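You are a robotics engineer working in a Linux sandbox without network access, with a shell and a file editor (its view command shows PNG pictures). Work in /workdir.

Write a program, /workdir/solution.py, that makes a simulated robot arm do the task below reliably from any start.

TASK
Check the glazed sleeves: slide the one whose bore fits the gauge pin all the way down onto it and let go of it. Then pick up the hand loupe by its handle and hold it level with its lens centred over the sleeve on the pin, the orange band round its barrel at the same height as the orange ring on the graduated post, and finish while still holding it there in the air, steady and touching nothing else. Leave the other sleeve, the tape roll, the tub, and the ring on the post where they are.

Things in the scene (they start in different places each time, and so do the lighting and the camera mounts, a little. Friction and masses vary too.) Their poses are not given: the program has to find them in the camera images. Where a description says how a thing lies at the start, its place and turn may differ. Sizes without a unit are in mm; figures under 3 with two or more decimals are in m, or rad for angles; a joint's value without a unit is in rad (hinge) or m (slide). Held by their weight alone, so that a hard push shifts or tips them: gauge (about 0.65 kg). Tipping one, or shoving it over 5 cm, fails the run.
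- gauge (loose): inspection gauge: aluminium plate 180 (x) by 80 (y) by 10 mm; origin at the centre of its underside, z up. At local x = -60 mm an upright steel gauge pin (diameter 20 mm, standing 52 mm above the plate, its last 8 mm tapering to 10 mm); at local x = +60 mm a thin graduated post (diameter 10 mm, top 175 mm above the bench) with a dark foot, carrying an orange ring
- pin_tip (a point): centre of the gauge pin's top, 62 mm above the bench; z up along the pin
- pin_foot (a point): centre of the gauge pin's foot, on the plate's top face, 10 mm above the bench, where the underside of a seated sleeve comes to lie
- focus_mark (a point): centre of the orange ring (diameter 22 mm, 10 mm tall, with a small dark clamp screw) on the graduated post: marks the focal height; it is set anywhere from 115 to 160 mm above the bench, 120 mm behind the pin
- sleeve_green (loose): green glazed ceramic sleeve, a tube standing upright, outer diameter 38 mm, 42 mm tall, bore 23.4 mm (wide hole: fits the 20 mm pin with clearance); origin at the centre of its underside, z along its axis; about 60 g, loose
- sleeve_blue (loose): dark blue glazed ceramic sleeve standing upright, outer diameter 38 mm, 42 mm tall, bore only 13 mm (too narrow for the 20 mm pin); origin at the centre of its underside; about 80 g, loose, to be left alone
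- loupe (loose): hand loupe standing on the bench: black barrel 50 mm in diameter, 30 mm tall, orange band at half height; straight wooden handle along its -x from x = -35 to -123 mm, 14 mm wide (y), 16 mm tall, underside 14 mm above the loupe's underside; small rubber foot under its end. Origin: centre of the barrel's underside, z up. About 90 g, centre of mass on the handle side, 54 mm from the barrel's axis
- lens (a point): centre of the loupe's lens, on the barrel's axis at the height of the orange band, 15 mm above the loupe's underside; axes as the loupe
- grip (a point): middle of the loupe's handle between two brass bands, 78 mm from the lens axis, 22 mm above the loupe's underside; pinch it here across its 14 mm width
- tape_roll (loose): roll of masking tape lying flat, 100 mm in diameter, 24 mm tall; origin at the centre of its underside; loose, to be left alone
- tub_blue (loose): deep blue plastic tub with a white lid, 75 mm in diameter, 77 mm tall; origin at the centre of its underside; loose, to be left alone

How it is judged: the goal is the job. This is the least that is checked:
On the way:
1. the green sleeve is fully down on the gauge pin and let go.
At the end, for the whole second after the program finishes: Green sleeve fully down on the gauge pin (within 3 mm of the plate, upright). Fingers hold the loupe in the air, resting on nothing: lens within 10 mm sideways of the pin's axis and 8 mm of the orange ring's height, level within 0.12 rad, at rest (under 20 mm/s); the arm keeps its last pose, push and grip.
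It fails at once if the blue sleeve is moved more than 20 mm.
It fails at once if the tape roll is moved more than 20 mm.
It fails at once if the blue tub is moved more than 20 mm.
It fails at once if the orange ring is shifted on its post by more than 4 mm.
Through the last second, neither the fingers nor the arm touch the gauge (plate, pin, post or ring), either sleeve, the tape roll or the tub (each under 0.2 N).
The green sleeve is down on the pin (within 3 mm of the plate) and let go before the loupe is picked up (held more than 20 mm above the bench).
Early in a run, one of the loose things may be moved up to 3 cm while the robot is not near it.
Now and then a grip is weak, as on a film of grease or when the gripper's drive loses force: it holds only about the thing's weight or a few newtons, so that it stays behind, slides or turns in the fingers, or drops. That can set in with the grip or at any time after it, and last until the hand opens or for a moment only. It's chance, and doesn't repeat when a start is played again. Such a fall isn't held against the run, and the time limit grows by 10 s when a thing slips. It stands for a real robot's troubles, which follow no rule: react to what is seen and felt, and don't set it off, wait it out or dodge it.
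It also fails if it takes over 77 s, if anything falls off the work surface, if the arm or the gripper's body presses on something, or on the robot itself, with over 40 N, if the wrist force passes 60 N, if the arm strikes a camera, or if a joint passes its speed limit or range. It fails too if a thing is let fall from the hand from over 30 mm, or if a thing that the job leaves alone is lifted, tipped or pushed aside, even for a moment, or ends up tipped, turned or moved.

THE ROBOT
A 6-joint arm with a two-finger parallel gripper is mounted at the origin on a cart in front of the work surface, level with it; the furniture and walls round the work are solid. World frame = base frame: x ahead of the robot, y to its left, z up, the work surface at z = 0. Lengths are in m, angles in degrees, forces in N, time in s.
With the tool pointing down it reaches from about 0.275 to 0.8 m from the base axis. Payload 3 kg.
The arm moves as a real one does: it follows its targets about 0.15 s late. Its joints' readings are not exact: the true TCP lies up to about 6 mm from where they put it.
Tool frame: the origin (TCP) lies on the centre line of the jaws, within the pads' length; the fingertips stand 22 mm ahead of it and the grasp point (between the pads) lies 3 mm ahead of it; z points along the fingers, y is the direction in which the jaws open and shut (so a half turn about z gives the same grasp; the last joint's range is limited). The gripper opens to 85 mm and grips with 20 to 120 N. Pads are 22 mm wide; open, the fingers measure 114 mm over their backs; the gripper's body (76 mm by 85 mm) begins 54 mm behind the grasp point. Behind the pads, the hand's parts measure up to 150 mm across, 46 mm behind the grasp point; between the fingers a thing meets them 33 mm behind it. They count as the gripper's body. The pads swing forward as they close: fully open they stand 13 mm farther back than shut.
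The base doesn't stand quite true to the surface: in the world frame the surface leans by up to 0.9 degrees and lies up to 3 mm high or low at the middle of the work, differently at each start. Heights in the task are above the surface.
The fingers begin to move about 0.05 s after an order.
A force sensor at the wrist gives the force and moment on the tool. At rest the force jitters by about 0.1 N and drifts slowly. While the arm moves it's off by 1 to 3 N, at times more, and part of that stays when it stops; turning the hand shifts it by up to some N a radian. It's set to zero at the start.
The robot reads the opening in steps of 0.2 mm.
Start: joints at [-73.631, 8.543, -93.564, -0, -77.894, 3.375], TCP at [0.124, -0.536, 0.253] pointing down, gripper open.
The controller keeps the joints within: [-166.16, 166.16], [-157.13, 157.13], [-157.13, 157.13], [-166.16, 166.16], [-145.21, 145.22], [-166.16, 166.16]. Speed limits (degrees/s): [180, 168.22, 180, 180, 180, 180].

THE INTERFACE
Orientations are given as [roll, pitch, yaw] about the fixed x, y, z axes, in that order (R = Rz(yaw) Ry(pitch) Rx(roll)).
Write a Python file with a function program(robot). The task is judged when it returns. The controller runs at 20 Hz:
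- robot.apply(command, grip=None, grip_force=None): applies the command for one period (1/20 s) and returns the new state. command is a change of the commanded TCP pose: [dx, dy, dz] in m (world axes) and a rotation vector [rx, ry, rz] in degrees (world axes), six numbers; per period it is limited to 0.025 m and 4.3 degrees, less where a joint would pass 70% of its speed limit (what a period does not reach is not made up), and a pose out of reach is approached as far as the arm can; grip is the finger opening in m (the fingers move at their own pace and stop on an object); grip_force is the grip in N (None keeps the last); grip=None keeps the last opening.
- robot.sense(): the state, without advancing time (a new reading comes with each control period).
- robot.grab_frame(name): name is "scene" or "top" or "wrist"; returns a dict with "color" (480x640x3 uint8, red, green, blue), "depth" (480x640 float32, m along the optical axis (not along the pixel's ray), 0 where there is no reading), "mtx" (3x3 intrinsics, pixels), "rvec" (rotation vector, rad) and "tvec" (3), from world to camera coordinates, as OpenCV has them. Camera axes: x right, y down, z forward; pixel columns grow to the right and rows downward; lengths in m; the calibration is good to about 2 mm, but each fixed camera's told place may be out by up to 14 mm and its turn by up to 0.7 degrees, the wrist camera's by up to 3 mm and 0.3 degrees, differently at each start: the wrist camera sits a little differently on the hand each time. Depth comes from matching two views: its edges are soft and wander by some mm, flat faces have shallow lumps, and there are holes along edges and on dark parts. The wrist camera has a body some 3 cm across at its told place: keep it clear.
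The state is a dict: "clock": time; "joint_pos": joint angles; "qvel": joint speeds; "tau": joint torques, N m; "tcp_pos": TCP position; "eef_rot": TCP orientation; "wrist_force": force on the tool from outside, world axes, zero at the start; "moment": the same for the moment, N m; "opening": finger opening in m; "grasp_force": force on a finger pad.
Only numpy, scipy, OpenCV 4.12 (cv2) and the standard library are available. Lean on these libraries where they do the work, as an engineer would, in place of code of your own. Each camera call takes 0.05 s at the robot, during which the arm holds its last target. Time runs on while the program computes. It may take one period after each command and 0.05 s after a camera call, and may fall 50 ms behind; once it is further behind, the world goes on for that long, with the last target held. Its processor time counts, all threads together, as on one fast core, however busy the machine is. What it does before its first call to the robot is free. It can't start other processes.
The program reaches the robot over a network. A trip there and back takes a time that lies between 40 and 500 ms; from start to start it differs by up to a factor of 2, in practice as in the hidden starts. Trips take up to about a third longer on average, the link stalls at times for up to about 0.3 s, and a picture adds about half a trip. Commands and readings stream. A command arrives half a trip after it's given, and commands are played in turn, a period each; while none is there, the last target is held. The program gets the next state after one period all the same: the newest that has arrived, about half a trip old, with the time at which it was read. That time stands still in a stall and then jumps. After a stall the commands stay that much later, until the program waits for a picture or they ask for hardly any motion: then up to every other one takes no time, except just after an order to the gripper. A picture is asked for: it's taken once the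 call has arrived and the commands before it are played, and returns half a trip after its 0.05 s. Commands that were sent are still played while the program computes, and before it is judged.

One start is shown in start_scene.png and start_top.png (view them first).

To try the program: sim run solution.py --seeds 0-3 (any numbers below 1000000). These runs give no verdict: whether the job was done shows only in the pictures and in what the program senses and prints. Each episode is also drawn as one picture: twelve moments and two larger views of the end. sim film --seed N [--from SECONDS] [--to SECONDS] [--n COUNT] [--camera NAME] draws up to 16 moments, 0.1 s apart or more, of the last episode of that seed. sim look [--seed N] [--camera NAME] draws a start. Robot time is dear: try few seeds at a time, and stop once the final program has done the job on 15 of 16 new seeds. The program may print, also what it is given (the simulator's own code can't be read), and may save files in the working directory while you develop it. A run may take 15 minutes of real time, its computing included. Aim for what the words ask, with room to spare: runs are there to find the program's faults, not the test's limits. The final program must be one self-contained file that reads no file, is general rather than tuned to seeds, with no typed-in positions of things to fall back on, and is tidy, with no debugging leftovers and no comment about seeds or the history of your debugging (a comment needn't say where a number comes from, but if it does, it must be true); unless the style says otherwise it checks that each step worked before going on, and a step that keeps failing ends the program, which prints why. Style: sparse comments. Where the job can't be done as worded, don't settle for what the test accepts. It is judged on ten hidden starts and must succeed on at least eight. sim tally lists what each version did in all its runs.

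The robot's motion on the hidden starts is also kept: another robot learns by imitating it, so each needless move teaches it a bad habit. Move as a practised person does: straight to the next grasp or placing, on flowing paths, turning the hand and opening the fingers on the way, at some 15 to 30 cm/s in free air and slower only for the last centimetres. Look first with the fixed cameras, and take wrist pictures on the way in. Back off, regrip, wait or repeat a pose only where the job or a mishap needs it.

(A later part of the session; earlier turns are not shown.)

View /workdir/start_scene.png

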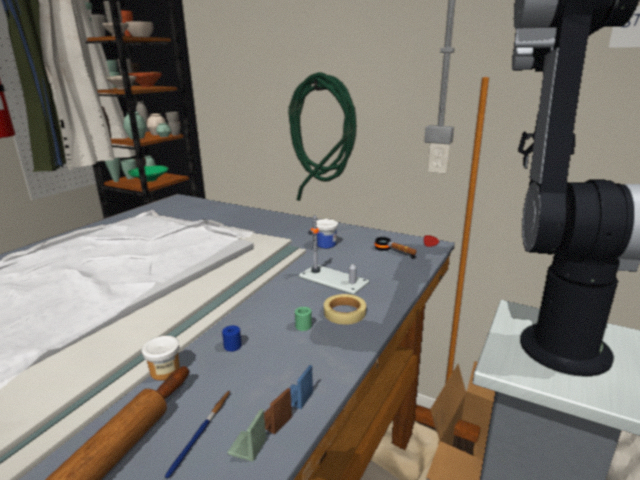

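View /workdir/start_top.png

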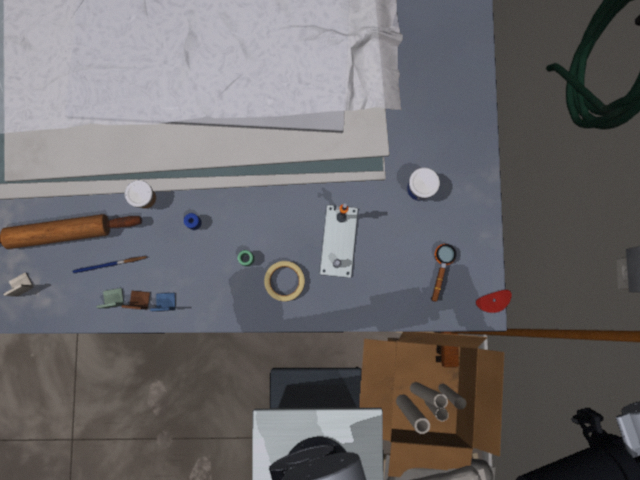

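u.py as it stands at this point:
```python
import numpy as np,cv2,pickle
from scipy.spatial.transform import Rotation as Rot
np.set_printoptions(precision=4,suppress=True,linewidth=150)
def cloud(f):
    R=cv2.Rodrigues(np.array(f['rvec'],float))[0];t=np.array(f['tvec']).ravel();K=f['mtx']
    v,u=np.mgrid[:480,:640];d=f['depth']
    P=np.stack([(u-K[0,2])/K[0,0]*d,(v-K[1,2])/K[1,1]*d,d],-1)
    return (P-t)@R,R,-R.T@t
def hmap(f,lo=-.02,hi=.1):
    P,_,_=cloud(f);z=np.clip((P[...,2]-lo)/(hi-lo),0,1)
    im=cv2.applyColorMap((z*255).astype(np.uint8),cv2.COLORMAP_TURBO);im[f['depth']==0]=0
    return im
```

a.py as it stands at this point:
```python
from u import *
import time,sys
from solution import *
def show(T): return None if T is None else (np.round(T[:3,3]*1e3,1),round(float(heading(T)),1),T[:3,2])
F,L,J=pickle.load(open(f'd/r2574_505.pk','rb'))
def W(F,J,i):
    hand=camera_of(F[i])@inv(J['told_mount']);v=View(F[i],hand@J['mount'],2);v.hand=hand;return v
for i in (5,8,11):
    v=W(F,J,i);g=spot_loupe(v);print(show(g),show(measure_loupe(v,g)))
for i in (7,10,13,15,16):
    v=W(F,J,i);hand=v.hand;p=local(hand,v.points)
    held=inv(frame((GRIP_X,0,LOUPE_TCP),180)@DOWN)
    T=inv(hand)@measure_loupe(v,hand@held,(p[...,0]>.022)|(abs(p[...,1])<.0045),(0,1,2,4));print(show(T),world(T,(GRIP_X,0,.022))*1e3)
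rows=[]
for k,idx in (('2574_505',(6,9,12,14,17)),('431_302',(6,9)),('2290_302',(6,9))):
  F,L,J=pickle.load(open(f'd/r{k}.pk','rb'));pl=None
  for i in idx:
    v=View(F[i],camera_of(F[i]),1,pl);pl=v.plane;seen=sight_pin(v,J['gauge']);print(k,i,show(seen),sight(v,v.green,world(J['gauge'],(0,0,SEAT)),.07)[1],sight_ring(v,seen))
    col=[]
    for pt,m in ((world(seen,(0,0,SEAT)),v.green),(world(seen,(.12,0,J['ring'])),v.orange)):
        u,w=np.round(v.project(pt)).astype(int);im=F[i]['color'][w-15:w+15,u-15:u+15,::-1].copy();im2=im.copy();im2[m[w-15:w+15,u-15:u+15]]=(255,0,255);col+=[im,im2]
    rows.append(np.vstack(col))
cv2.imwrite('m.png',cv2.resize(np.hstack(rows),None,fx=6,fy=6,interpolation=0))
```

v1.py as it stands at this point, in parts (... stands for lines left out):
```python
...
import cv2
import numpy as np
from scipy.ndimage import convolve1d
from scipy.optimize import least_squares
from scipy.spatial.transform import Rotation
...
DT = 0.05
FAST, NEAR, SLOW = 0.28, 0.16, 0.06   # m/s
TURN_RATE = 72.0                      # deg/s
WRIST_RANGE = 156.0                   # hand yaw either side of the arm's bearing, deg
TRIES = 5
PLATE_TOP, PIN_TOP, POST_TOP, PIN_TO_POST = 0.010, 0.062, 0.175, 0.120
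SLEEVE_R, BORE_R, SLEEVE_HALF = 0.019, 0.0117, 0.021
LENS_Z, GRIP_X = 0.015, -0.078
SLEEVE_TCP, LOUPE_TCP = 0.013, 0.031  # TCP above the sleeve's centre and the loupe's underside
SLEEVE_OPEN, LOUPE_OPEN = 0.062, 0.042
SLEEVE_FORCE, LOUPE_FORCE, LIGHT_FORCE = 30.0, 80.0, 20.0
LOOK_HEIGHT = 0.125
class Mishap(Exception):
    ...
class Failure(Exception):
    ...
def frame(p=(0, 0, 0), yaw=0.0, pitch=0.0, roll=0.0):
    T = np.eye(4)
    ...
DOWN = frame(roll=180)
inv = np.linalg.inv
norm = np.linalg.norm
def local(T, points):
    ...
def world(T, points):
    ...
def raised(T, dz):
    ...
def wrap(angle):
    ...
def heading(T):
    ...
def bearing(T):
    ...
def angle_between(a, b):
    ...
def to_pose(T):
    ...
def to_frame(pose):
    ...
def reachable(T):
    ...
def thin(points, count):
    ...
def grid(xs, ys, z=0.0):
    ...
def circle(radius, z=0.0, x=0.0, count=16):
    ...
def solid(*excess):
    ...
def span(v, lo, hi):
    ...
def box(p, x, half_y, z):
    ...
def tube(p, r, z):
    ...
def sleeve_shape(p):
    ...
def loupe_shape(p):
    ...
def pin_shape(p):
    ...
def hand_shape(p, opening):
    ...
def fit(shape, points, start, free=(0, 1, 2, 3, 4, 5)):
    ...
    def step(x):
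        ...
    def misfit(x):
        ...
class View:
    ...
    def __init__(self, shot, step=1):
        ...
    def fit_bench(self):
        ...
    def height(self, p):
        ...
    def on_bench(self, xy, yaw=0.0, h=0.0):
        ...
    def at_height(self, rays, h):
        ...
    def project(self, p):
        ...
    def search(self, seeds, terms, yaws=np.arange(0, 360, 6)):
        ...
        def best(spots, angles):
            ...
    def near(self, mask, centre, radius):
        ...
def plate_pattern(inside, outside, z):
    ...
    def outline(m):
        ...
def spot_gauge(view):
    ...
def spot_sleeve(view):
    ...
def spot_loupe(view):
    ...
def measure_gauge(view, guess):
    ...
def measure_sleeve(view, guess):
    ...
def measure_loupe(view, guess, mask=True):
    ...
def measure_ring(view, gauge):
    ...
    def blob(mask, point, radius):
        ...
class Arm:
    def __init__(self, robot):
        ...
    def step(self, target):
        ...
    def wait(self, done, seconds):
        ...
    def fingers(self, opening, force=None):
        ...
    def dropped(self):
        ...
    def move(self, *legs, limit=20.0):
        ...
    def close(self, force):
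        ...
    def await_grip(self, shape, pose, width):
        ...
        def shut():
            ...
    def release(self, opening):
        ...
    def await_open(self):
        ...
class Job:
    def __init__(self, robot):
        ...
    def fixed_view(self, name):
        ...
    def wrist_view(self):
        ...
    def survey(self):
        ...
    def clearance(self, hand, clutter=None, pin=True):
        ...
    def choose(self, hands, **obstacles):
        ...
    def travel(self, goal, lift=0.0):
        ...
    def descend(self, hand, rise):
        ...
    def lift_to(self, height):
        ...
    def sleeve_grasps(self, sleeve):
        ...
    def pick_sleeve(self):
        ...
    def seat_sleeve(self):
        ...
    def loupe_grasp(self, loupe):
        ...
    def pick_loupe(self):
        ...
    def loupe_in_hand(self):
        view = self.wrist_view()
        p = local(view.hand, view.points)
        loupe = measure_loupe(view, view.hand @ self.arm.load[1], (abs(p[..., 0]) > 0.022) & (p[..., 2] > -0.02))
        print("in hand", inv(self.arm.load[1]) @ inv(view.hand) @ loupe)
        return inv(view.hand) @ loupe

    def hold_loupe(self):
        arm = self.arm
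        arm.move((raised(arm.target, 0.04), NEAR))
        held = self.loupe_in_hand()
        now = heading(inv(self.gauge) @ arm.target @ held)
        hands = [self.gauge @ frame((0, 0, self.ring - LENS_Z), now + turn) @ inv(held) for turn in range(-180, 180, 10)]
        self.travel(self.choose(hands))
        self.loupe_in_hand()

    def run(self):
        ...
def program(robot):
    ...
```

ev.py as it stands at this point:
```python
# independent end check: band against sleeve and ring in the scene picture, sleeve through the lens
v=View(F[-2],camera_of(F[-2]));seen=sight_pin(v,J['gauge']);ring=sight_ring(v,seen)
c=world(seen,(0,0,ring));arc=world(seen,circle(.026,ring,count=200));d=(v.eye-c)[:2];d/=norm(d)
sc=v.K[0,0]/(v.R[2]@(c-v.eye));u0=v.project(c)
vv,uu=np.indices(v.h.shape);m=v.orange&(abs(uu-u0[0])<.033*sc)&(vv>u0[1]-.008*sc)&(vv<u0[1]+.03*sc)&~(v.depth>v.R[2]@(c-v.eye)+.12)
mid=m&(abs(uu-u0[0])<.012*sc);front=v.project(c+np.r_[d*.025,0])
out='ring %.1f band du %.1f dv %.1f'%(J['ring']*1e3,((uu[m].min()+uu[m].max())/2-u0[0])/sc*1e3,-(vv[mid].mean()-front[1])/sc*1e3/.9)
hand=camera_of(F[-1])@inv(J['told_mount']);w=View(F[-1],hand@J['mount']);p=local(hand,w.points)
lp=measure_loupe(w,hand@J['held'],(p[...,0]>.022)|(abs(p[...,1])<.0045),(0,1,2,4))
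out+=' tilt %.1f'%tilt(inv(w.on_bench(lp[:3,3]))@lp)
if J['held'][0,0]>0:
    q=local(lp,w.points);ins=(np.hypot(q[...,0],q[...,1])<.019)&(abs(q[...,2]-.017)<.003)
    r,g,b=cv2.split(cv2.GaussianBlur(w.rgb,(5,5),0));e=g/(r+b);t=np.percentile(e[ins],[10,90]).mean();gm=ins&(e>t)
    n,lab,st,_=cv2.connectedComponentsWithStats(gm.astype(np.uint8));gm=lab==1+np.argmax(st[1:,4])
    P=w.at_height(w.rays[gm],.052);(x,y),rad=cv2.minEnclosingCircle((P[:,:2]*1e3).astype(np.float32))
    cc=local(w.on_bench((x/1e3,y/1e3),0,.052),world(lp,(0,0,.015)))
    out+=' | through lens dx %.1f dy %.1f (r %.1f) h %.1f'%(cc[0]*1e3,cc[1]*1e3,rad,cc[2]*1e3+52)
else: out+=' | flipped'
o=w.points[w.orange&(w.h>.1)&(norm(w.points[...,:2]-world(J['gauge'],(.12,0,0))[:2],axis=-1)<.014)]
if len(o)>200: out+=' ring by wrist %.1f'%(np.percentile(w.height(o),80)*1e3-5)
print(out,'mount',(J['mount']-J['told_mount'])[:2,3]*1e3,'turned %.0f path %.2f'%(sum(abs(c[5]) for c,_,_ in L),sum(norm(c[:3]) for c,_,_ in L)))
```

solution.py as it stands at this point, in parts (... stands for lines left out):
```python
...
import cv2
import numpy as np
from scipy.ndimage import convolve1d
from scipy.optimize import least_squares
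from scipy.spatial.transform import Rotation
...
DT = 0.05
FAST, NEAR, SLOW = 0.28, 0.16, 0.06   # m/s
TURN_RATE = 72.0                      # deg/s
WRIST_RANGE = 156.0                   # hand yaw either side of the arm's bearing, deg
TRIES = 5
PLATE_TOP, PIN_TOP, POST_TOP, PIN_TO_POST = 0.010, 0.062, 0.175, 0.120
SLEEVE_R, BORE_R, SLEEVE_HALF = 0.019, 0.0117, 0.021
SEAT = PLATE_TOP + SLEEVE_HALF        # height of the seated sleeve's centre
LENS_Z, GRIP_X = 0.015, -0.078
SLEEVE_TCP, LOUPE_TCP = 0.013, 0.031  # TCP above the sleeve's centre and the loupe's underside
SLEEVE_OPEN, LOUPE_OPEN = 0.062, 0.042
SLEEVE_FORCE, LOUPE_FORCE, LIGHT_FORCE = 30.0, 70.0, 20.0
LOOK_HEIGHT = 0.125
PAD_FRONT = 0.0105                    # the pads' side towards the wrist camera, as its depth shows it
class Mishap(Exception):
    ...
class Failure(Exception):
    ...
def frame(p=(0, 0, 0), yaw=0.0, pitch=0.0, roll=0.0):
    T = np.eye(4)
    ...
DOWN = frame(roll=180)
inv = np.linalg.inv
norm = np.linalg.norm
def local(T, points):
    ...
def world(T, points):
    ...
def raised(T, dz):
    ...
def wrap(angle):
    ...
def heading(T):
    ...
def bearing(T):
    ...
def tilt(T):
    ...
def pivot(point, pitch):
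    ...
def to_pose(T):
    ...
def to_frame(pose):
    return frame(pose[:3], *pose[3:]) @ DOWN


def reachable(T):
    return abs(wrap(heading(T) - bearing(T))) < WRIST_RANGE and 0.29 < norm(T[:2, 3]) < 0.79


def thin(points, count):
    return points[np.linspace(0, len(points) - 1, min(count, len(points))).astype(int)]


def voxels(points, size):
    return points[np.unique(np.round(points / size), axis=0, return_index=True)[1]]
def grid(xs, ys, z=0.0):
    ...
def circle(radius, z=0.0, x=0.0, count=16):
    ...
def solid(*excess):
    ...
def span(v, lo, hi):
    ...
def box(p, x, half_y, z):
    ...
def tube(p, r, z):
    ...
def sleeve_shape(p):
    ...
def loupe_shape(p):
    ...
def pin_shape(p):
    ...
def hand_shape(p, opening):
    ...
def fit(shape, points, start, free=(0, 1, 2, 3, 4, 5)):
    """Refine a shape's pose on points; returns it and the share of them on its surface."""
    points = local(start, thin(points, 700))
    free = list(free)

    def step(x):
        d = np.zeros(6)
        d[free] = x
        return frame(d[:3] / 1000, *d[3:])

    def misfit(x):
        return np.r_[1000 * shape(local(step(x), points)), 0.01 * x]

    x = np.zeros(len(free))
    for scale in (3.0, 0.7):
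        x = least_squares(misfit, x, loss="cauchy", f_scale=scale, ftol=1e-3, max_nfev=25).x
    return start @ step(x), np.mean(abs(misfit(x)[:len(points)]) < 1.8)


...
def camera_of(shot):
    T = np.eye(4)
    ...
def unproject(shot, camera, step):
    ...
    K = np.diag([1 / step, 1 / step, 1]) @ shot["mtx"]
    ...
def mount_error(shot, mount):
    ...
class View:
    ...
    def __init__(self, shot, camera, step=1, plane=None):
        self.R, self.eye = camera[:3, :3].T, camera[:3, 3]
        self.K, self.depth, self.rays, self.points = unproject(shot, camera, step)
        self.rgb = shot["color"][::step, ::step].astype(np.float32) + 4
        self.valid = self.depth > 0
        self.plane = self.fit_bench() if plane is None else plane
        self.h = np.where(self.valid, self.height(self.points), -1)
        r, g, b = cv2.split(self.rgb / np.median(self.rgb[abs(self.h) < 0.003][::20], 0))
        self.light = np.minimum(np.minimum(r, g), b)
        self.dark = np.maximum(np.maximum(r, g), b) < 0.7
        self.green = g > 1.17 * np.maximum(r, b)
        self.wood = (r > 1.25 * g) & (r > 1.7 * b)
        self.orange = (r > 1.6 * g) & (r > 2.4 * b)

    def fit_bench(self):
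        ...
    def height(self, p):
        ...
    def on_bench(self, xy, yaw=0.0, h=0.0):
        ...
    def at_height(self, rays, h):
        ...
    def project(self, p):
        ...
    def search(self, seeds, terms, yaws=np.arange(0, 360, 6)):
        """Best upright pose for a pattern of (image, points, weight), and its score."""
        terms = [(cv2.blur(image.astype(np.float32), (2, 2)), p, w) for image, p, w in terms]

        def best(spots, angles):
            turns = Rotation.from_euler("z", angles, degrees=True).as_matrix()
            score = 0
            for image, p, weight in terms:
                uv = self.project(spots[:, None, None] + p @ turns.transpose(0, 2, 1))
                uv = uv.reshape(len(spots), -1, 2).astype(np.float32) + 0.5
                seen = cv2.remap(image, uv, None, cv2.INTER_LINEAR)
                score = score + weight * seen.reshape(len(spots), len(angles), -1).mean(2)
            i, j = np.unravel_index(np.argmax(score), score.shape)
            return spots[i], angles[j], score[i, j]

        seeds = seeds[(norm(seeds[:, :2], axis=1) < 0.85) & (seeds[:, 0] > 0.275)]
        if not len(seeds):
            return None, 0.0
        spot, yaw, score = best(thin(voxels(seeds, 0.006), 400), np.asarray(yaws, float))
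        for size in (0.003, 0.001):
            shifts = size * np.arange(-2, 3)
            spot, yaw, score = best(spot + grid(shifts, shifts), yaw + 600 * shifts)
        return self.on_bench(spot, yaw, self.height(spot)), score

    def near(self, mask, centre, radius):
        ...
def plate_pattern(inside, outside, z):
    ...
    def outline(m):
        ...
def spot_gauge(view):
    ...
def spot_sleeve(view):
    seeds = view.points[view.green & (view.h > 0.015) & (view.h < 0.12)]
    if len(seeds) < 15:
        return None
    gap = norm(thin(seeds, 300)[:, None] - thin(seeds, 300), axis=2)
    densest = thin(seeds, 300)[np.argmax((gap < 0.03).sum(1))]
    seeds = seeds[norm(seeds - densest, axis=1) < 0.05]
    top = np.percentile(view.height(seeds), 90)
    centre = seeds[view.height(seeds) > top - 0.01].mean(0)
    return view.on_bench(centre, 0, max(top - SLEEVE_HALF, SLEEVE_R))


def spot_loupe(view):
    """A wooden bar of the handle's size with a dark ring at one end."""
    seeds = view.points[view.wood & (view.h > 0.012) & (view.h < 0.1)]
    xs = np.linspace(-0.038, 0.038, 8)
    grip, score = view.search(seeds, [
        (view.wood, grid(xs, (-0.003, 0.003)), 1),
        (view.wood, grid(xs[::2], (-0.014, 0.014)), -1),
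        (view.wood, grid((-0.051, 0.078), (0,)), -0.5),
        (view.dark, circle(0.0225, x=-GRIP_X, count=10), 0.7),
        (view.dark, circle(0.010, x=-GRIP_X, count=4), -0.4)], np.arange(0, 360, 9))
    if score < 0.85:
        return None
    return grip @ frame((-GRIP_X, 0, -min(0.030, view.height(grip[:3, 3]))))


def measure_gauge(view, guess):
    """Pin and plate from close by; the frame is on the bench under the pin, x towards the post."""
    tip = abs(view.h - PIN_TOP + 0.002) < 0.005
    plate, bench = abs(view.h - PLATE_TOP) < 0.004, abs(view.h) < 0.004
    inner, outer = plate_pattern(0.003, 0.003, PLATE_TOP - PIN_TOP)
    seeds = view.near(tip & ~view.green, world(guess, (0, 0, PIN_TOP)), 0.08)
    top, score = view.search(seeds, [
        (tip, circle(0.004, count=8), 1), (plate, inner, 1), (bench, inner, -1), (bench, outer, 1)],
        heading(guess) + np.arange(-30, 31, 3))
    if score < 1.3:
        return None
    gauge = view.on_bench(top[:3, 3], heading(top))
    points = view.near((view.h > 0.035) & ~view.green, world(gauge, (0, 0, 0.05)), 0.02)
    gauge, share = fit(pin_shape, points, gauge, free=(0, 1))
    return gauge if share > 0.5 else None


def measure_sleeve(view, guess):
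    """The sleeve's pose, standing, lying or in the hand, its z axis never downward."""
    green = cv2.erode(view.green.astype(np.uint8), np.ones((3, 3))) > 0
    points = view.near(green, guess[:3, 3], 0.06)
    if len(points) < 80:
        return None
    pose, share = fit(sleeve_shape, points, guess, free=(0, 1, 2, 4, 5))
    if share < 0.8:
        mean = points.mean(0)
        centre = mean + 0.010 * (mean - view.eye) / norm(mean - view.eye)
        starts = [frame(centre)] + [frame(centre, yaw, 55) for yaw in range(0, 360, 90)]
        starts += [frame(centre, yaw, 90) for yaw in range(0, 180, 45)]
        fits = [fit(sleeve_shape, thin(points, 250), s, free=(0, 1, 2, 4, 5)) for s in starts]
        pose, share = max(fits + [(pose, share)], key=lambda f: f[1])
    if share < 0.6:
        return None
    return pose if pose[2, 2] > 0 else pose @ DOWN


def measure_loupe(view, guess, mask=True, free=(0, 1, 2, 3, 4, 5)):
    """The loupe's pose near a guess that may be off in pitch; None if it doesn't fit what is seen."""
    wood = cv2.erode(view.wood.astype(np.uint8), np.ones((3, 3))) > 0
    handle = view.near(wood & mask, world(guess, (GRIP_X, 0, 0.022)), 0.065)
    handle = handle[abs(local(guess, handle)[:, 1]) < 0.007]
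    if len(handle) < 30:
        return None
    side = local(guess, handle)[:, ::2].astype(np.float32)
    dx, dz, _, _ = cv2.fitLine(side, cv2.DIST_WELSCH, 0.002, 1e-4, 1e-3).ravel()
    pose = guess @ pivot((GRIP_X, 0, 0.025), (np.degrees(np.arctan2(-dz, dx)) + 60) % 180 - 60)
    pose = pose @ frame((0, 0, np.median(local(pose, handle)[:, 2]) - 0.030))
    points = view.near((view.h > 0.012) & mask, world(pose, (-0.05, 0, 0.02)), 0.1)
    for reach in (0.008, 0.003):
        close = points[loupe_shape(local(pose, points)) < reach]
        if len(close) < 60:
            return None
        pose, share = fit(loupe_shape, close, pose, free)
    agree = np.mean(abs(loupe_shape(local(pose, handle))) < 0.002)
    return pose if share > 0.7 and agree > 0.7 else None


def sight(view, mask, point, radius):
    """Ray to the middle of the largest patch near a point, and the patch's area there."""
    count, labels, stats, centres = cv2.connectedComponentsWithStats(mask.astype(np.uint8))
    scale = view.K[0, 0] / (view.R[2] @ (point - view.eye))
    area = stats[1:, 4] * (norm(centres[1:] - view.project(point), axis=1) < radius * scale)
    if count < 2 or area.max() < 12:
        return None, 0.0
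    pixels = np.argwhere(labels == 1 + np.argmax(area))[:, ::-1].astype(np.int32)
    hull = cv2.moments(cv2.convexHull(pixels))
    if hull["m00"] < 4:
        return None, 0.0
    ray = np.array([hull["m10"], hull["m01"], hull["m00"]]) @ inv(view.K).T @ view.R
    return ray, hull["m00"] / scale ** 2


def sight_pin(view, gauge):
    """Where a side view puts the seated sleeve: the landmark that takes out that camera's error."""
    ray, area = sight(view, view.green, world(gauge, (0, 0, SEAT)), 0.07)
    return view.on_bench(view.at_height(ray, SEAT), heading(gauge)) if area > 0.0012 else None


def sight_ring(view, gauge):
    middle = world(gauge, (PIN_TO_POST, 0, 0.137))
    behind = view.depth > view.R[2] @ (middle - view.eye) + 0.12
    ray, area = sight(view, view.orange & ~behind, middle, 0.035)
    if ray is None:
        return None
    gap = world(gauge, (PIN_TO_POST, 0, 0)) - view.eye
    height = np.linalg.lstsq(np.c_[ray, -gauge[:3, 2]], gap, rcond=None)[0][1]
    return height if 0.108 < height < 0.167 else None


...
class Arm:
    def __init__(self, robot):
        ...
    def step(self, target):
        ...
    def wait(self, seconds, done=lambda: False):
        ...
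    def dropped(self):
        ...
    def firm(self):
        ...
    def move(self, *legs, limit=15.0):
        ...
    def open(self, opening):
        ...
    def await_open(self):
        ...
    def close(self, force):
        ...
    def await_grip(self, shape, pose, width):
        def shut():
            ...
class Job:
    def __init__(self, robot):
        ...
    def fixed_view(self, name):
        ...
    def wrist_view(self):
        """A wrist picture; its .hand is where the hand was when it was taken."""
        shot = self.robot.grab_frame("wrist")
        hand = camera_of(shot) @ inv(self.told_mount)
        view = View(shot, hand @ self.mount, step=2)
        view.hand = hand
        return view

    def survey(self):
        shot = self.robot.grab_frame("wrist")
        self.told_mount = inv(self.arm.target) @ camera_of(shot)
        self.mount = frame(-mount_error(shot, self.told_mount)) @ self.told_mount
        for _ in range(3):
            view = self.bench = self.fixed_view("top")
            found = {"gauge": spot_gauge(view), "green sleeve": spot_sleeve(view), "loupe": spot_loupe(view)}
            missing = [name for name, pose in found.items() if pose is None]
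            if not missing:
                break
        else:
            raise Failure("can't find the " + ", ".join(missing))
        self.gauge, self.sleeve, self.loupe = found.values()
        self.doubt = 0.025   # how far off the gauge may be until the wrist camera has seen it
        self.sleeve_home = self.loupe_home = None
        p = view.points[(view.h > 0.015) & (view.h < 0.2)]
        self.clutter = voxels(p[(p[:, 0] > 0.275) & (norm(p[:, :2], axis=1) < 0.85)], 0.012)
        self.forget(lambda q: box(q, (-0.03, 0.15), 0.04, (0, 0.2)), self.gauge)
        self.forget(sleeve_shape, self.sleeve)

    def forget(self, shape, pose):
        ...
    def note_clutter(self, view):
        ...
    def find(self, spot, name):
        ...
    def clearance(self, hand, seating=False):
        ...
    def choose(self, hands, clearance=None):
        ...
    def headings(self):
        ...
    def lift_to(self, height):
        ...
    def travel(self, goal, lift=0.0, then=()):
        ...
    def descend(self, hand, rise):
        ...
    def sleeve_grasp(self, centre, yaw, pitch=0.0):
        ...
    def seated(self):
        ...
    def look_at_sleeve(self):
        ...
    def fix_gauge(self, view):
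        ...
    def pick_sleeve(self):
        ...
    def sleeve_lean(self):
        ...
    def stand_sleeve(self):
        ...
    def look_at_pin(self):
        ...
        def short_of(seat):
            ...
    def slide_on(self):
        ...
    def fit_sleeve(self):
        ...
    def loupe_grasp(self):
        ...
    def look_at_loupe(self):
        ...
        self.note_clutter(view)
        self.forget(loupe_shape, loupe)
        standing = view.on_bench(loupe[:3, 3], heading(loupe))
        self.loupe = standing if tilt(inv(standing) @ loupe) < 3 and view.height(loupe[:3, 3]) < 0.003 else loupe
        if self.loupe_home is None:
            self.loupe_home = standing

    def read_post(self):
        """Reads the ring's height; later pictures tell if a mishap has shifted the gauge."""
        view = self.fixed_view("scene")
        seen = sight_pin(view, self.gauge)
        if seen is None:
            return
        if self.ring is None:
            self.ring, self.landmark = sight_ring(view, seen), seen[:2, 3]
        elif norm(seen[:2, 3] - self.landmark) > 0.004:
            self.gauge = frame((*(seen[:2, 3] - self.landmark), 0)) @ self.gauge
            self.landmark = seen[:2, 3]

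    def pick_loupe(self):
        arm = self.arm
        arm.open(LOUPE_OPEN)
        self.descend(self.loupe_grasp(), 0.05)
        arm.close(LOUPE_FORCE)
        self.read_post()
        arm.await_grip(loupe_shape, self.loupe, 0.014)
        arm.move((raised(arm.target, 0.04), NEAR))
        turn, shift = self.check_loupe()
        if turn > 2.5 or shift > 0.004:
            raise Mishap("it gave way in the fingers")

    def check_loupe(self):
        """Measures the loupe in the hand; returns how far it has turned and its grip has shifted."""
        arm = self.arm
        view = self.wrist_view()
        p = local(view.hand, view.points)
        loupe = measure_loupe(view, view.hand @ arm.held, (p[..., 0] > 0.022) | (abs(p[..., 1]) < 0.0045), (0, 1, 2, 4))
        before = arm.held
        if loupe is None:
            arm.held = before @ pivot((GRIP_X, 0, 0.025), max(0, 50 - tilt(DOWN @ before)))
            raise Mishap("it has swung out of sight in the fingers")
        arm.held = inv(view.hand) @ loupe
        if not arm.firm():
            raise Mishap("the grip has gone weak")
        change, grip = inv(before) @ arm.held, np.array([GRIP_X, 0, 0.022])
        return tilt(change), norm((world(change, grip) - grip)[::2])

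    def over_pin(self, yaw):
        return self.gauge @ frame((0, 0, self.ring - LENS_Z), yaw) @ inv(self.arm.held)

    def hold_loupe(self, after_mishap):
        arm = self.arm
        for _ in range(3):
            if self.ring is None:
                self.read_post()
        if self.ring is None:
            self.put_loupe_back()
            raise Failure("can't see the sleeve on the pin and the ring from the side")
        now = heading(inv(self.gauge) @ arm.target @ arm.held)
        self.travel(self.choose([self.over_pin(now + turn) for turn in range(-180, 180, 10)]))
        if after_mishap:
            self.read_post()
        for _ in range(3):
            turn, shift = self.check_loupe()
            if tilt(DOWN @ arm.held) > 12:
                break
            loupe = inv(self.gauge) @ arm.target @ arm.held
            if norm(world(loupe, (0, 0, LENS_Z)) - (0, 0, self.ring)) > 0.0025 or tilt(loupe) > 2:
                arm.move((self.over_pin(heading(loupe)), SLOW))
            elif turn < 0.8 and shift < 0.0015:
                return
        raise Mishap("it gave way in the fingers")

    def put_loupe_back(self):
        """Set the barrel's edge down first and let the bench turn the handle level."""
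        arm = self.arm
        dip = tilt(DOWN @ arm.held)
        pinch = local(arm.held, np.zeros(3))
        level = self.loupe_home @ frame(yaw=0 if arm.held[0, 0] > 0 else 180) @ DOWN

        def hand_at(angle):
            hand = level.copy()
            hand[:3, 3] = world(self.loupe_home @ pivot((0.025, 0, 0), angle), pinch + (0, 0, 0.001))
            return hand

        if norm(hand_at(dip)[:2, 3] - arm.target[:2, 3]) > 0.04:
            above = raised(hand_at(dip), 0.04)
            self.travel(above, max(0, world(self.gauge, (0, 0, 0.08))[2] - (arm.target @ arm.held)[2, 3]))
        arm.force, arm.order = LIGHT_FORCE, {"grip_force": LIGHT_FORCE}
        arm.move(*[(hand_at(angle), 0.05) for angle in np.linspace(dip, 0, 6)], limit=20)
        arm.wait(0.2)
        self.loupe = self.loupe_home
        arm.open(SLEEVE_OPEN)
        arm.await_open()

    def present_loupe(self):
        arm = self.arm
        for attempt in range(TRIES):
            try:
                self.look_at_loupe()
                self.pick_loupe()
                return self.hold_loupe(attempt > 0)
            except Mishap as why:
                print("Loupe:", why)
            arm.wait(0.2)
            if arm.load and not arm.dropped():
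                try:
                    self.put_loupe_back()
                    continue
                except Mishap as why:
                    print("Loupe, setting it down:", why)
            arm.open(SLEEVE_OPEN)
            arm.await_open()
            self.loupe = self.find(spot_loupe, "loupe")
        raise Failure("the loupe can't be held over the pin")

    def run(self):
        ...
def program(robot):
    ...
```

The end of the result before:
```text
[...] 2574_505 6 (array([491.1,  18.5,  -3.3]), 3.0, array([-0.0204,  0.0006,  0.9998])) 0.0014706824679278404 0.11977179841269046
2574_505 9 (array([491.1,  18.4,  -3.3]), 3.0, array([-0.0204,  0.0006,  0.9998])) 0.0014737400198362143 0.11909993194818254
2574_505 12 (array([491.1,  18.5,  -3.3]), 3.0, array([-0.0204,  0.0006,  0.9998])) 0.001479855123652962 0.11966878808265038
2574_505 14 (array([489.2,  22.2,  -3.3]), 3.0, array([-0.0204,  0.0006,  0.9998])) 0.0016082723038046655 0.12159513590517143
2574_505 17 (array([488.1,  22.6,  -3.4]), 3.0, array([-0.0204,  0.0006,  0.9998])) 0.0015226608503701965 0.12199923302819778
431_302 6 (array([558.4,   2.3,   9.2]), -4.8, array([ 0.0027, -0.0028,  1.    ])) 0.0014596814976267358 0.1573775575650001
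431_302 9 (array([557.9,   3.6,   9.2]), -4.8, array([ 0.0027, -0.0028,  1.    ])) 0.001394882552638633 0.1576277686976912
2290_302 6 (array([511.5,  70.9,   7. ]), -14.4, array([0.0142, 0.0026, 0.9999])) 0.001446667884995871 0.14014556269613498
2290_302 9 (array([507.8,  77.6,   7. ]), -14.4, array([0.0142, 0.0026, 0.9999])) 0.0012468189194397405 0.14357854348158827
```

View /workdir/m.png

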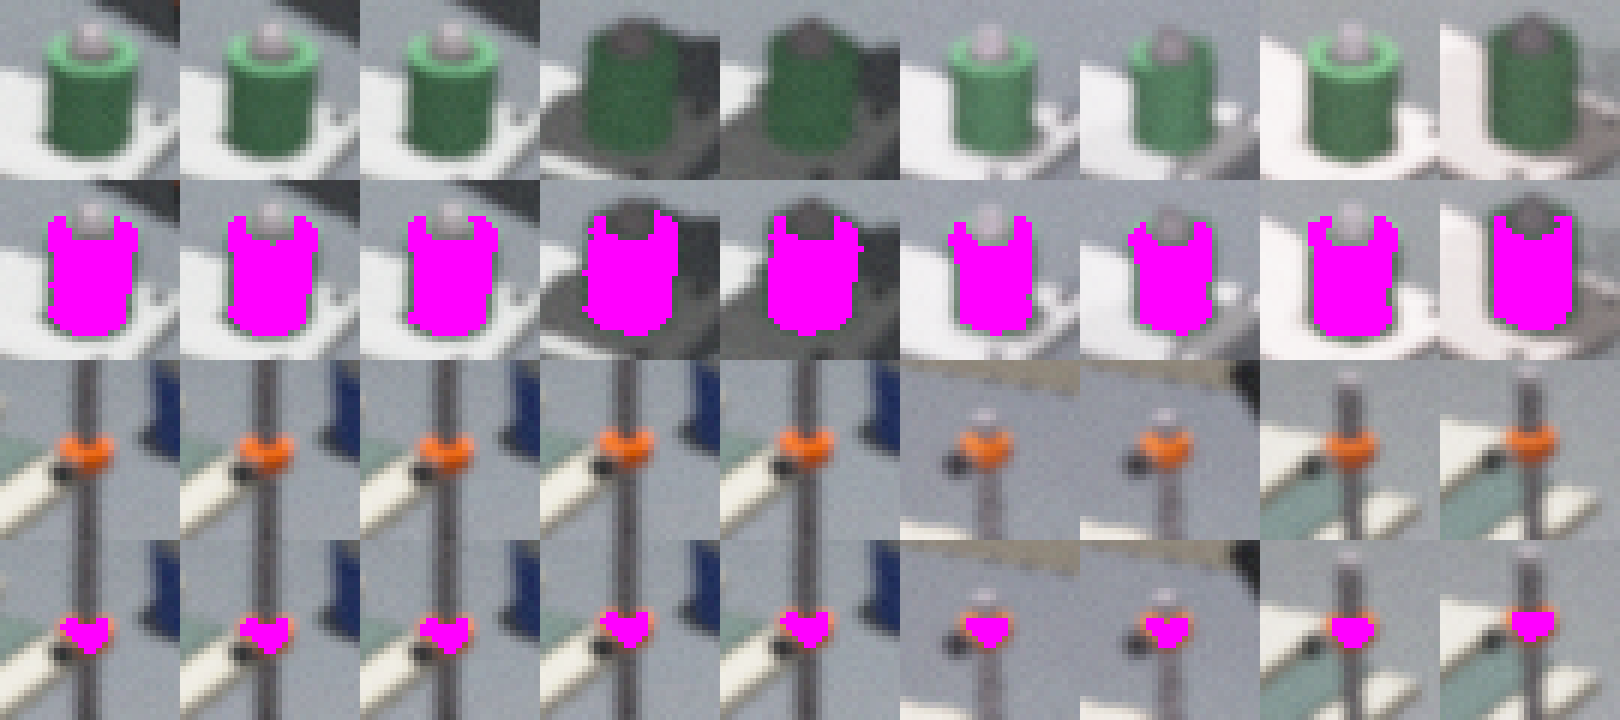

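```bash
cd /workdir; python3 - <<'E'
s=open('solution.py').read()
def rep(a,b):
    global s
    assert s.count(a)==1,a
    s=s.replace(a,b)
def between(a,b,new):
    global s
    i=s.index(a);j=s.index(b,i) if b else len(s)
    s=s[:i]+new+s[j:]
rep('''        self.rgb = shot["color"][::step, ::step].astype(np.float32) + 4\n''','')
rep('''        r, g, b = cv2.split(self.rgb / np.median(self.rgb[abs(self.h) < 0.003][::20], 0))
''','''        rgb = shot["color"][::step, ::step].astype(np.float32) + 4
        self.rgb = rgb / np.median(rgb[abs(self.h) < 0.003][::20], 0)
        r, g, b = cv2.split(self.rgb)
''')
between("def sight(view","def sight_pin",'''def sight(view, mask, channel, point, radius):
    """Ray to the middle of the largest patch near a point, and the patch's area there."""
    count, labels, stats, centres = cv2.connectedComponentsWithStats(mask.astype(np.uint8))
    scale = view.K[0, 0] / (view.R[2] @ (point - view.eye))
    area = stats[1:, 4] * (norm(centres[1:] - view.project(point), axis=1) < radius * scale)
    if count < 2 or area.max() < 12:
        return None, 0.0
    patch = (labels == 1 + np.argmax(area)).astype(np.uint8)
    wider = cv2.dilate(patch, np.ones((5, 5)))
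    x, y, w, h = cv2.boundingRect(wider)
    crop = np.s_[y:y + h, x:x + w]
    tint = (view.rgb[crop][..., channel] - view.rgb[crop].mean(2)) * wider[crop]
    fine = cv2.resize(tint, None, fx=4, fy=4) > 0.5 * np.median(tint[patch[crop] > 0])
    hull = cv2.moments(cv2.convexHull(cv2.findNonZero(fine.astype(np.uint8))))
    uv = (np.array([hull["m10"], hull["m01"]]) / hull["m00"] - 1.5) / 4 + (x, y)
    return np.r_[uv, 1] @ inv(view.K).T @ view.R, hull["m00"] / (4 * scale) ** 2


''')
rep("sight(view, view.green, world","sight(view, view.green, 1, world")
rep("view.orange & ~behind, middle","view.orange & ~behind, 0, middle")
rep('''    seeds = view.points[view.green & (view.h > 0.015) & (view.h < 0.12)]
''','''    seeds = in_reach(view.points[view.green & (view.h > 0.015) & (view.h < 0.12)])
''')
rep('''        seeds = seeds[(norm(seeds[:, :2], axis=1) < 0.85) & (seeds[:, 0] > 0.275)]
''','''        seeds = in_reach(seeds)
''')
rep('''        p = view.points[(view.h > 0.015) & (view.h < 0.2)]
        self.clutter = voxels(p[(p[:, 0] > 0.275) & (norm(p[:, :2], axis=1) < 0.85)], 0.012)
''','''        self.clutter = voxels(in_reach(view.points[(view.h > 0.015) & (view.h < 0.2)]), 0.012)
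''')
rep('''def thin(points''','''def in_reach(points):
    return points[(points[:, 0] > 0.275) & (norm(points[:, :2], axis=1) < 0.83)]


def thin(points''')
rep('''        (view.dark, circle(0.0225, x=-GRIP_X, count=10), 0.7),
        (view.dark, circle(0.010, x=-GRIP_X, count=4), -0.4)], np.arange(0, 360, 9))
    if score < 0.85:''','''        (view.h > 0.009, circle(0.016, x=-GRIP_X, count=6), 0.4),
        (view.dark, circle(0.0225, x=-GRIP_X, count=10), 0.6),
        (view.dark, circle(0.010, x=-GRIP_X, count=4), -0.4)], np.arange(0, 360, 9))
    if score < 1.05:''')
rep('arm.force, arm.order = LIGHT_FORCE, {"grip_force": LIGHT_FORCE}','arm.close(LIGHT_FORCE)')
rep("norm((world(change, grip) - grip)[::2])","norm((world(change, grip) - grip) * (0.4, 0, 1))")
open('solution.py','w').write(s)
E
cat > a.py <<'E'
from u import *
import time,sys,glob
from solution import *
import solution
def show(T): return None if T is None else (np.round(T[:3,3]*1e3,1),round(float(heading(T)),1))
def W(F,J,i):
    hand=camera_of(F[i])@inv(J['told_mount']);v=View(F[i],hand@J['mount'],2);v.hand=hand;return v
old=View.search
def srch(s,*a,**k):
    r=old(s,*a,**k);print('   score %.2f'%r[1],end=' ');return r
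View.search=srch
if __name__=='__main__':
 ims=[]
 for n in sorted(glob.glob('d/r*.pk')):
    F,L,J=pickle.load(open(n,'rb'));v=View(F[1],camera_of(F[1]));print(n);l=spot_loupe(v);print(show(l),show(spot_gauge(v)),show(spot_sleeve(v)))
    u,w=np.round(v.project(world(l,(-.05,0,.03)))).astype(int);c=np.s_[w-45:w+45,u-45:u+45]
    ims.append(np.vstack([F[1]['color'][c][...,::-1],np.dstack([v.dark,v.h>.009,v.wood])[c].astype(np.uint8)*200]))
 cv2.imwrite('m.png',cv2.resize(np.hstack(ims),None,fx=3,fy=3,interpolation=0))
 for k,idx in (('2574_505',(6,9,12,14,17)),('431_302',(6,9)),('2290_302',(6,9)),('563487',(6,9))):
  F,L,J=pickle.load(open(f'd/r{k}.pk','rb'));pl=None
  for i in idx:
    v=View(F[i],camera_of(F[i]),1,pl);pl=v.plane;seen=sight_pin(v,J['gauge']);print(k,i,show(seen),sight(v,v.green,1,world(J['gauge'],(0,0,SEAT)),.07)[1],sight_ring(v,seen))
 F,L,J=pickle.load(open(f'd/r2574_505.pk','rb'));print(show(J['gauge']))
 for i in (5,8):
  v=W(F,J,i);g=spot_loupe(v);print(show(g))
  for dx in(-.004,0,.004):print(show(measure_loupe(v,g@frame((dx,0,0)))))
E
python3 a.py
```

View /workdir/m.png

```text
d/r2290_302.pk
   score 1.91    score 0.38 (array([ 585.2, -263.4,   -9.3]), 24.0) (array([500.1,  78.9,  -9.4]), -14.4) (array([435.7, 205.3,   9.8]), 0.0)
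d/r2574_505.pk
   score 1.55    score 0.40 (array([ 486.3, -144.5,    4.3]), 71.4) (array([486.3,   6.5,   1.8]), 2.4) (array([527.7, 159. ,  20.8]), 0.0)
d/r2610_14.pk
   score 1.91    score 0.41 (array([ 473.1, -301.9,  -10.5]), -69.6) (array([451.5,  59.5,  -6.6]), -13.8) (array([514.1, 150.5,  13.9]), 0.0)
d/r431_302.pk
   score 1.76    score 0.35 (array([ 514. , -207.4,   10. ]), -61.8) (array([542.3,  -9.8,   8.7]), -3.0) (array([508.2, 282.5,  26.8]), 0.0)
d/r533355.pk
   score 1.80    score 0.28 (array([ 562. , -162.9,   -5.3]), 36.6) (array([547.6,  93.3,  -3.2]), 14.4) (array([544.9, 351.2,  17.7]), -0.0)
d/r563487.pk
   score 1.83    score 0.41 (array([ 567.1, -277.1,    3.7]), 157.2) (array([ 488.4, -100.6,    5.9]), -15.6) (array([568.7, 343.2,  32.6]), 0.0)
2574_505 6 (array([491.7,  17.2,  -3.3]), 3.0) 0.0017672650030401075 0.11952289885970338
2574_505 9 (array([491.8,  17. ,  -3.3]), 3.0) 0.0017557991833837055 0.1193145945959078
2574_505 12 (array([491.6,  17.1,  -3.3]), 3.0) 0.0017634430631546401 0.1195398238560601
2574_505 14 (array([488.7,  22.6,  -3.3]), 3.0) 0.0016814624526113654 0.12220642653644316
2574_505 17 (array([488.6,  23. ,  -3.4]), 3.0) 0.001678213803708718 0.12243783993991493
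431_302 6 (array([559.2,   0.6,   9.2]), -4.8) 0.0017574582283779844 0.1576463178001489
431_302 9 (array([558.8,   2.2,   9.2]), -4.8) 0.0016837067975691569 0.15821159008950425
2290_302 6 (array([511.9,  70.5,   7. ]), -14.4) 0.0017479327435207844 0.14122810372135855
2290_302 9 (array([509.3,  75.1,   7. ]), -14.4) 0.0015820133598034745 0.14344767187655208
563487 6 (array([ 474.1, -101.8,  -21.5]), -15.6) 0.0016855774217058586 0.1407857951152568
563487 9 (array([ 474.2, -102. ,  -21.6]), -15.6) 0.0017043538176260823 0.1404113937268628
(array([479. ,  23.7,  -4.1]), 3.0)
   score 2.00 (array([ 482.6, -134.3,   -4.1]), 71.4)
(array([ 482.6, -133.2,   -4.3]), 72.3)
(array([ 482.4, -133.1,   -4.3]), 71.8)
(array([ 484.5, -128.9,   -4.3]), 71.4)
   score 2.00 (array([ 481.1, -136.9,   -4.5]), 70.8)
(array([ 481.6, -138.6,   -4.7]), 71.1)
(array([ 481.4, -134.1,   -4.8]), 72.4)
(array([ 481.4, -134.3,   -4.8]), 72.3)
```

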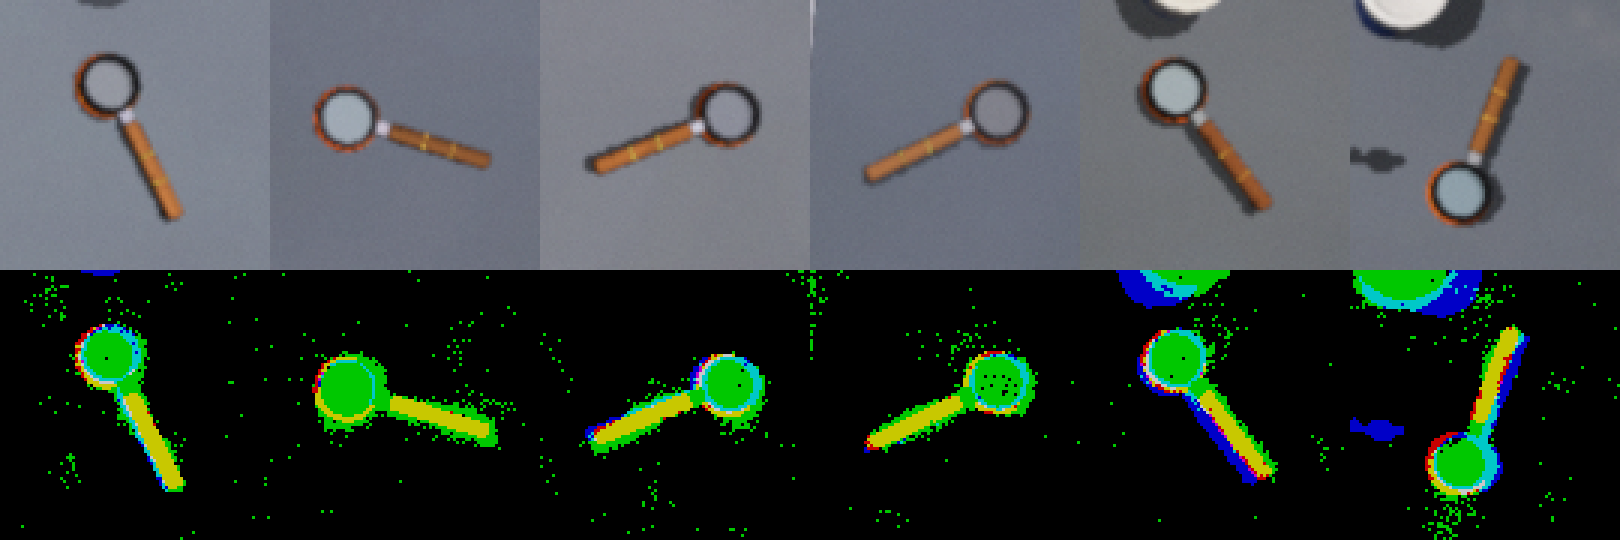

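```bash
cd /workdir; cat > ed.py <<'E'
s=open('solution.py').read()
def rep(a,b):
    global s
    assert s.count(a)==1,a
    s=s.replace(a,b)
def between(a,b,new):
    global s
    i=s.index(a);j=s.index(b,i) if b else len(s)
    s=s[:i]+new+s[j:]
def save(): open('solution.py','w').write(s)
E
python3 - <<'E'
exec(open('ed.py').read())
rep("self.dark = np.maximum(np.maximum(r, g), b) < 0.7","self.dark = b < 0.72")
rep("x=-GRIP_X, count=6), 0.4)","x=-GRIP_X, count=6), 0.6)")
rep("score < 1.05","score < 1.2")
between("    for reach in (0.008, 0.003):","    agree =",'''    points = points[loupe_shape(local(pose, points)) < 0.009]
    if len(points) < 60:
        return None
    # The barrel's inner and outer walls can be mistaken for each other, so start on either side too.
    fits = [fit(loupe_shape, thin(points, 400), pose @ frame((dx, 0, 0)), free) for dx in (0, -0.005, 0.005)]
    pose = max(fits, key=lambda f: f[1])[0]
    pose, share = fit(loupe_shape, points[loupe_shape(local(pose, points)) < 0.003], pose, free)
''')
rep("return start @ step(x), np.mean(abs(misfit(x)[:len(points)]) < 1.8)","return start @ step(x), np.mean(np.exp(-(misfit(x)[:len(points)] / 1.8) ** 2))")
rep('returns it and the share of them on its surface','returns it and how well they lie on its surface, 0 to 1')
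rep("if share < 0.8:","if share < 0.72:")
rep("    if share < 0.6:\n","    if share < 0.55:\n")
rep("share > 0.5 else","share > 0.4 else")
rep("share > 0.7 and agree","share > 0.6 and agree")
between("    def read_post","    def pick_loupe",'''    def read_ring(self):
        if self.ring is None:
            view = self.fixed_view("scene")
            self.landmark = sight_pin(view, self.gauge)
            if self.landmark is not None:
                self.ring = sight_ring(view, self.landmark)

    def recheck_gauge(self):
        """A swinging or falling loupe can knock the gauge: if it seems shifted, measure it again."""
        seen = sight_pin(self.fixed_view("scene"), self.gauge)
        if seen is not None and norm(seen[:3, 3] - self.landmark[:3, 3]) < 0.003:
            return
        self.doubt = 0.025
        hands = [self.sleeve_grasp(world(self.gauge, (0, 0, LOOK_HEIGHT)), yaw) for yaw in self.headings()]
        self.travel(self.choose([T @ frame((-0.03, 0, 0)) for T in hands]), self.lift_to(0.105))
        if self.fix_gauge(self.wrist_view()) and seen is not None:
            self.landmark = seen
        self.doubt = 0.0

''')
rep("        self.read_post()\n        arm.await_grip","        self.read_ring()\n        arm.await_grip")
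rep('''            if self.ring is None:
                self.read_post()
''','''            self.read_ring()
''')
rep('''        if after_mishap:
            self.read_post()
''','')
rep("def hold_loupe(self, after_mishap):","def hold_loupe(self):")
between("    def present_loupe","    def run(",'''    def recover_loupe(self):
        arm = self.arm
        arm.wait(0.2)
        if arm.load and not arm.dropped():
            try:
                return self.put_loupe_back()
            except Mishap as why:
                print("Loupe, setting it down:", why)
        arm.open(SLEEVE_OPEN)
        arm.await_open()
        self.loupe = self.find(spot_loupe, "loupe")

    def present_loupe(self):
        for _ in range(TRIES):
            carried = False
            try:
                self.look_at_loupe()
                self.pick_loupe()
                carried = True
                return self.hold_loupe()
            except Mishap as why:
                print("Loupe:", why)
            self.recover_loupe()
            if carried:
                self.recheck_gauge()
        raise Failure("the loupe can't be held over the pin")

''')
save()
E
cat > a2.py <<'E'
from a import *
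View.search=old
of=solution.fit
def f2(*a,**k):
    r=of(*a,**k);print('%.2f'%r[1],end=' ');return r
solution.fit=f2
for n in sorted(glob.glob('d/r*_*.pk')):
  F,L,J=pickle.load(open(n,'rb'))
  if len(F)<9: continue
  v=View(F[1],camera_of(F[1]));print(n,show(spot_loupe(v)));G=spot_gauge(v)
  v=W(F,J,2);print(show(measure_sleeve(v,spot_sleeve(v))))
  v=W(F,J,3);print(show(measure_sleeve(v,v.hand@frame((0,0,.013))@DOWN)),show(measure_gauge(v,G)))
  v=W(F,J,4);print(show(measure_sleeve(v,v.hand@frame((0,0,.013))@DOWN)),show(measure_gauge(v,G)))
  v=W(F,J,5);g=spot_loupe(v)
  for dx in(-.004,0,.004):t=time.time();print(show(measure_loupe(v,g@frame((dx,0,0)))),time.time()-t)
  v=W(F,J,7);p=local(v.hand,v.points)
  for dx in(-.004,0,.004):print(show(inv(v.hand)@measure_loupe(v,v.hand@J['held']@frame((dx,0,0)),(p[...,0]>.022)|(abs(p[...,1])<.0045),(0,1,2,4))))
E
OMP_NUM_THREADS=1 python3 a2.py
cat >> dev.py <<'E'
    if TRUTH and job.ring:
        g=job.gauge;a=job.arm;a.move((S['raised'](a.target,job.lift_to(.3)),.2))
        h=a.target.copy();h[:2,3]=S['world'](g,(.12,0,0))[:2]-h[:2,0]*.03-h[:2,1]*.06;a.move((h,.2));a.wait(.3)
        w=View=job.wrist_view();np_=np.linalg.norm
        m=w.orange&(w.h>.1)&(np_(w.points[...,:2]-S['world'](g,(.12,0,0))[:2],axis=-1)<.02)
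        print('ring truth',m.sum(),np.percentile(w.h[m],[50,70,85,95])*1e3-5)
TRUTH=True
E
sed -i "s/r,g,b=cv2.split(cv2.GaussianBlur(w.rgb/r,g,b=cv2.split(cv2.GaussianBlur(w.rgb/" ev.py
```

```text
d/r2290_302.pk (array([ 584.6, -261.4,   -8.6]), 24.0)
0.92 (array([439.3, 200.1,  20.2]), 0.0)
0.92 0.86 (array([487.1, 134.2, 108.1]), -77.3) (array([506.8,  75. ,  -1.1]), -14.4)
0.93 0.91 (array([507.6,  74.9,  29.6]), -77.0) (array([506.9,  75. ,  -1. ]), -15.0)
0.86 0.86 0.86 0.86 (array([ 594.9, -265. ,   -1.7]), 24.2) 0.08365082740783691
0.86 0.86 0.86 0.86 (array([ 594.9, -265. ,   -1.7]), 24.2) 0.08288431167602539
0.86 0.86 0.86 0.86 (array([ 594.9, -265. ,   -1.7]), 24.2) 0.08926582336425781
0.88 0.88 0.88 0.89 (array([78.4, -0.1, 32.5]), 0.0)
0.87 0.87 0.87 0.89 (array([78.3, -0.3, 32.6]), 0.0)
0.88 0.88 0.88 0.88 (array([78.4, -0.2, 32.5]), 0.0)
d/r2574_505.pk (array([ 486.3, -144.5,    4.3]), 71.4)
0.88 (array([525.7, 169.8,  17.6]), 0.0)
0.91 0.89 (array([479.2,  65.5, 120.5]), -77.6) (array([480.8,  19.9,  -4.1]), 3.0)
0.94 0.92 (array([480.6,  19.4,  26.6]), -77.1) (array([481.7,  19.8,  -4. ]), 1.8)
0.76 0.76 0.76 0.76 (array([ 482.7, -133.4,   -4.4]), 72.3) 0.09960556030273438
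0.78 0.78 0.83 0.82 (array([ 485. , -128.9,   -4.3]), 71.1) 0.08744668960571289
0.81 0.74 0.81 0.82 (array([ 484.6, -128.9,   -4.3]), 71.4) 0.08076286315917969
0.89 0.89 0.89 0.89 (array([-83.2,  -0.7,  32.4]), -180.0)
0.89 0.89 0.89 0.89 (array([-83.2,  -0.7,  32.4]), -180.0)
0.88 0.89 0.89 0.89 (array([-83.2,  -0.7,  32.4]), -180.0)
d/r431_302.pk (array([ 514. , -207.4,   10. ]), -61.8)
0.89 (array([502.9, 288.4,  22.7]), -0.0)
0.92 0.90 (array([510.6,  38. , 126.3]), -47.0) (array([540.8,  -2.2,   0.5]), -4.8)
0.94 0.92 (array([541.7,  -2.9,  32.4]), -47.0) (array([541.7,  -2.2,   1.2]), -4.2)
0.86 0.86 0.86 0.85 (array([ 509.8, -199.1,    0.3]), -62.9) 0.05682659149169922
0.83 0.83 0.83 0.85 (array([ 509.7, -199.1,    0.3]), -62.8) 0.04656243324279785
0.86 0.86 0.86 0.86 (array([ 509.8, -199.1,    0.4]), -63.0) 0.08249902725219727
0.88 0.88 0.88 0.89 (array([78.6,  0.1, 31.9]), -0.0)
0.87 0.87 0.87 0.89 (array([78.6, -0. , 31.8]), -0.0)
0.87 0.87 0.87 0.90 (array([78.6, -0.1, 31.9]), -0.0)
```

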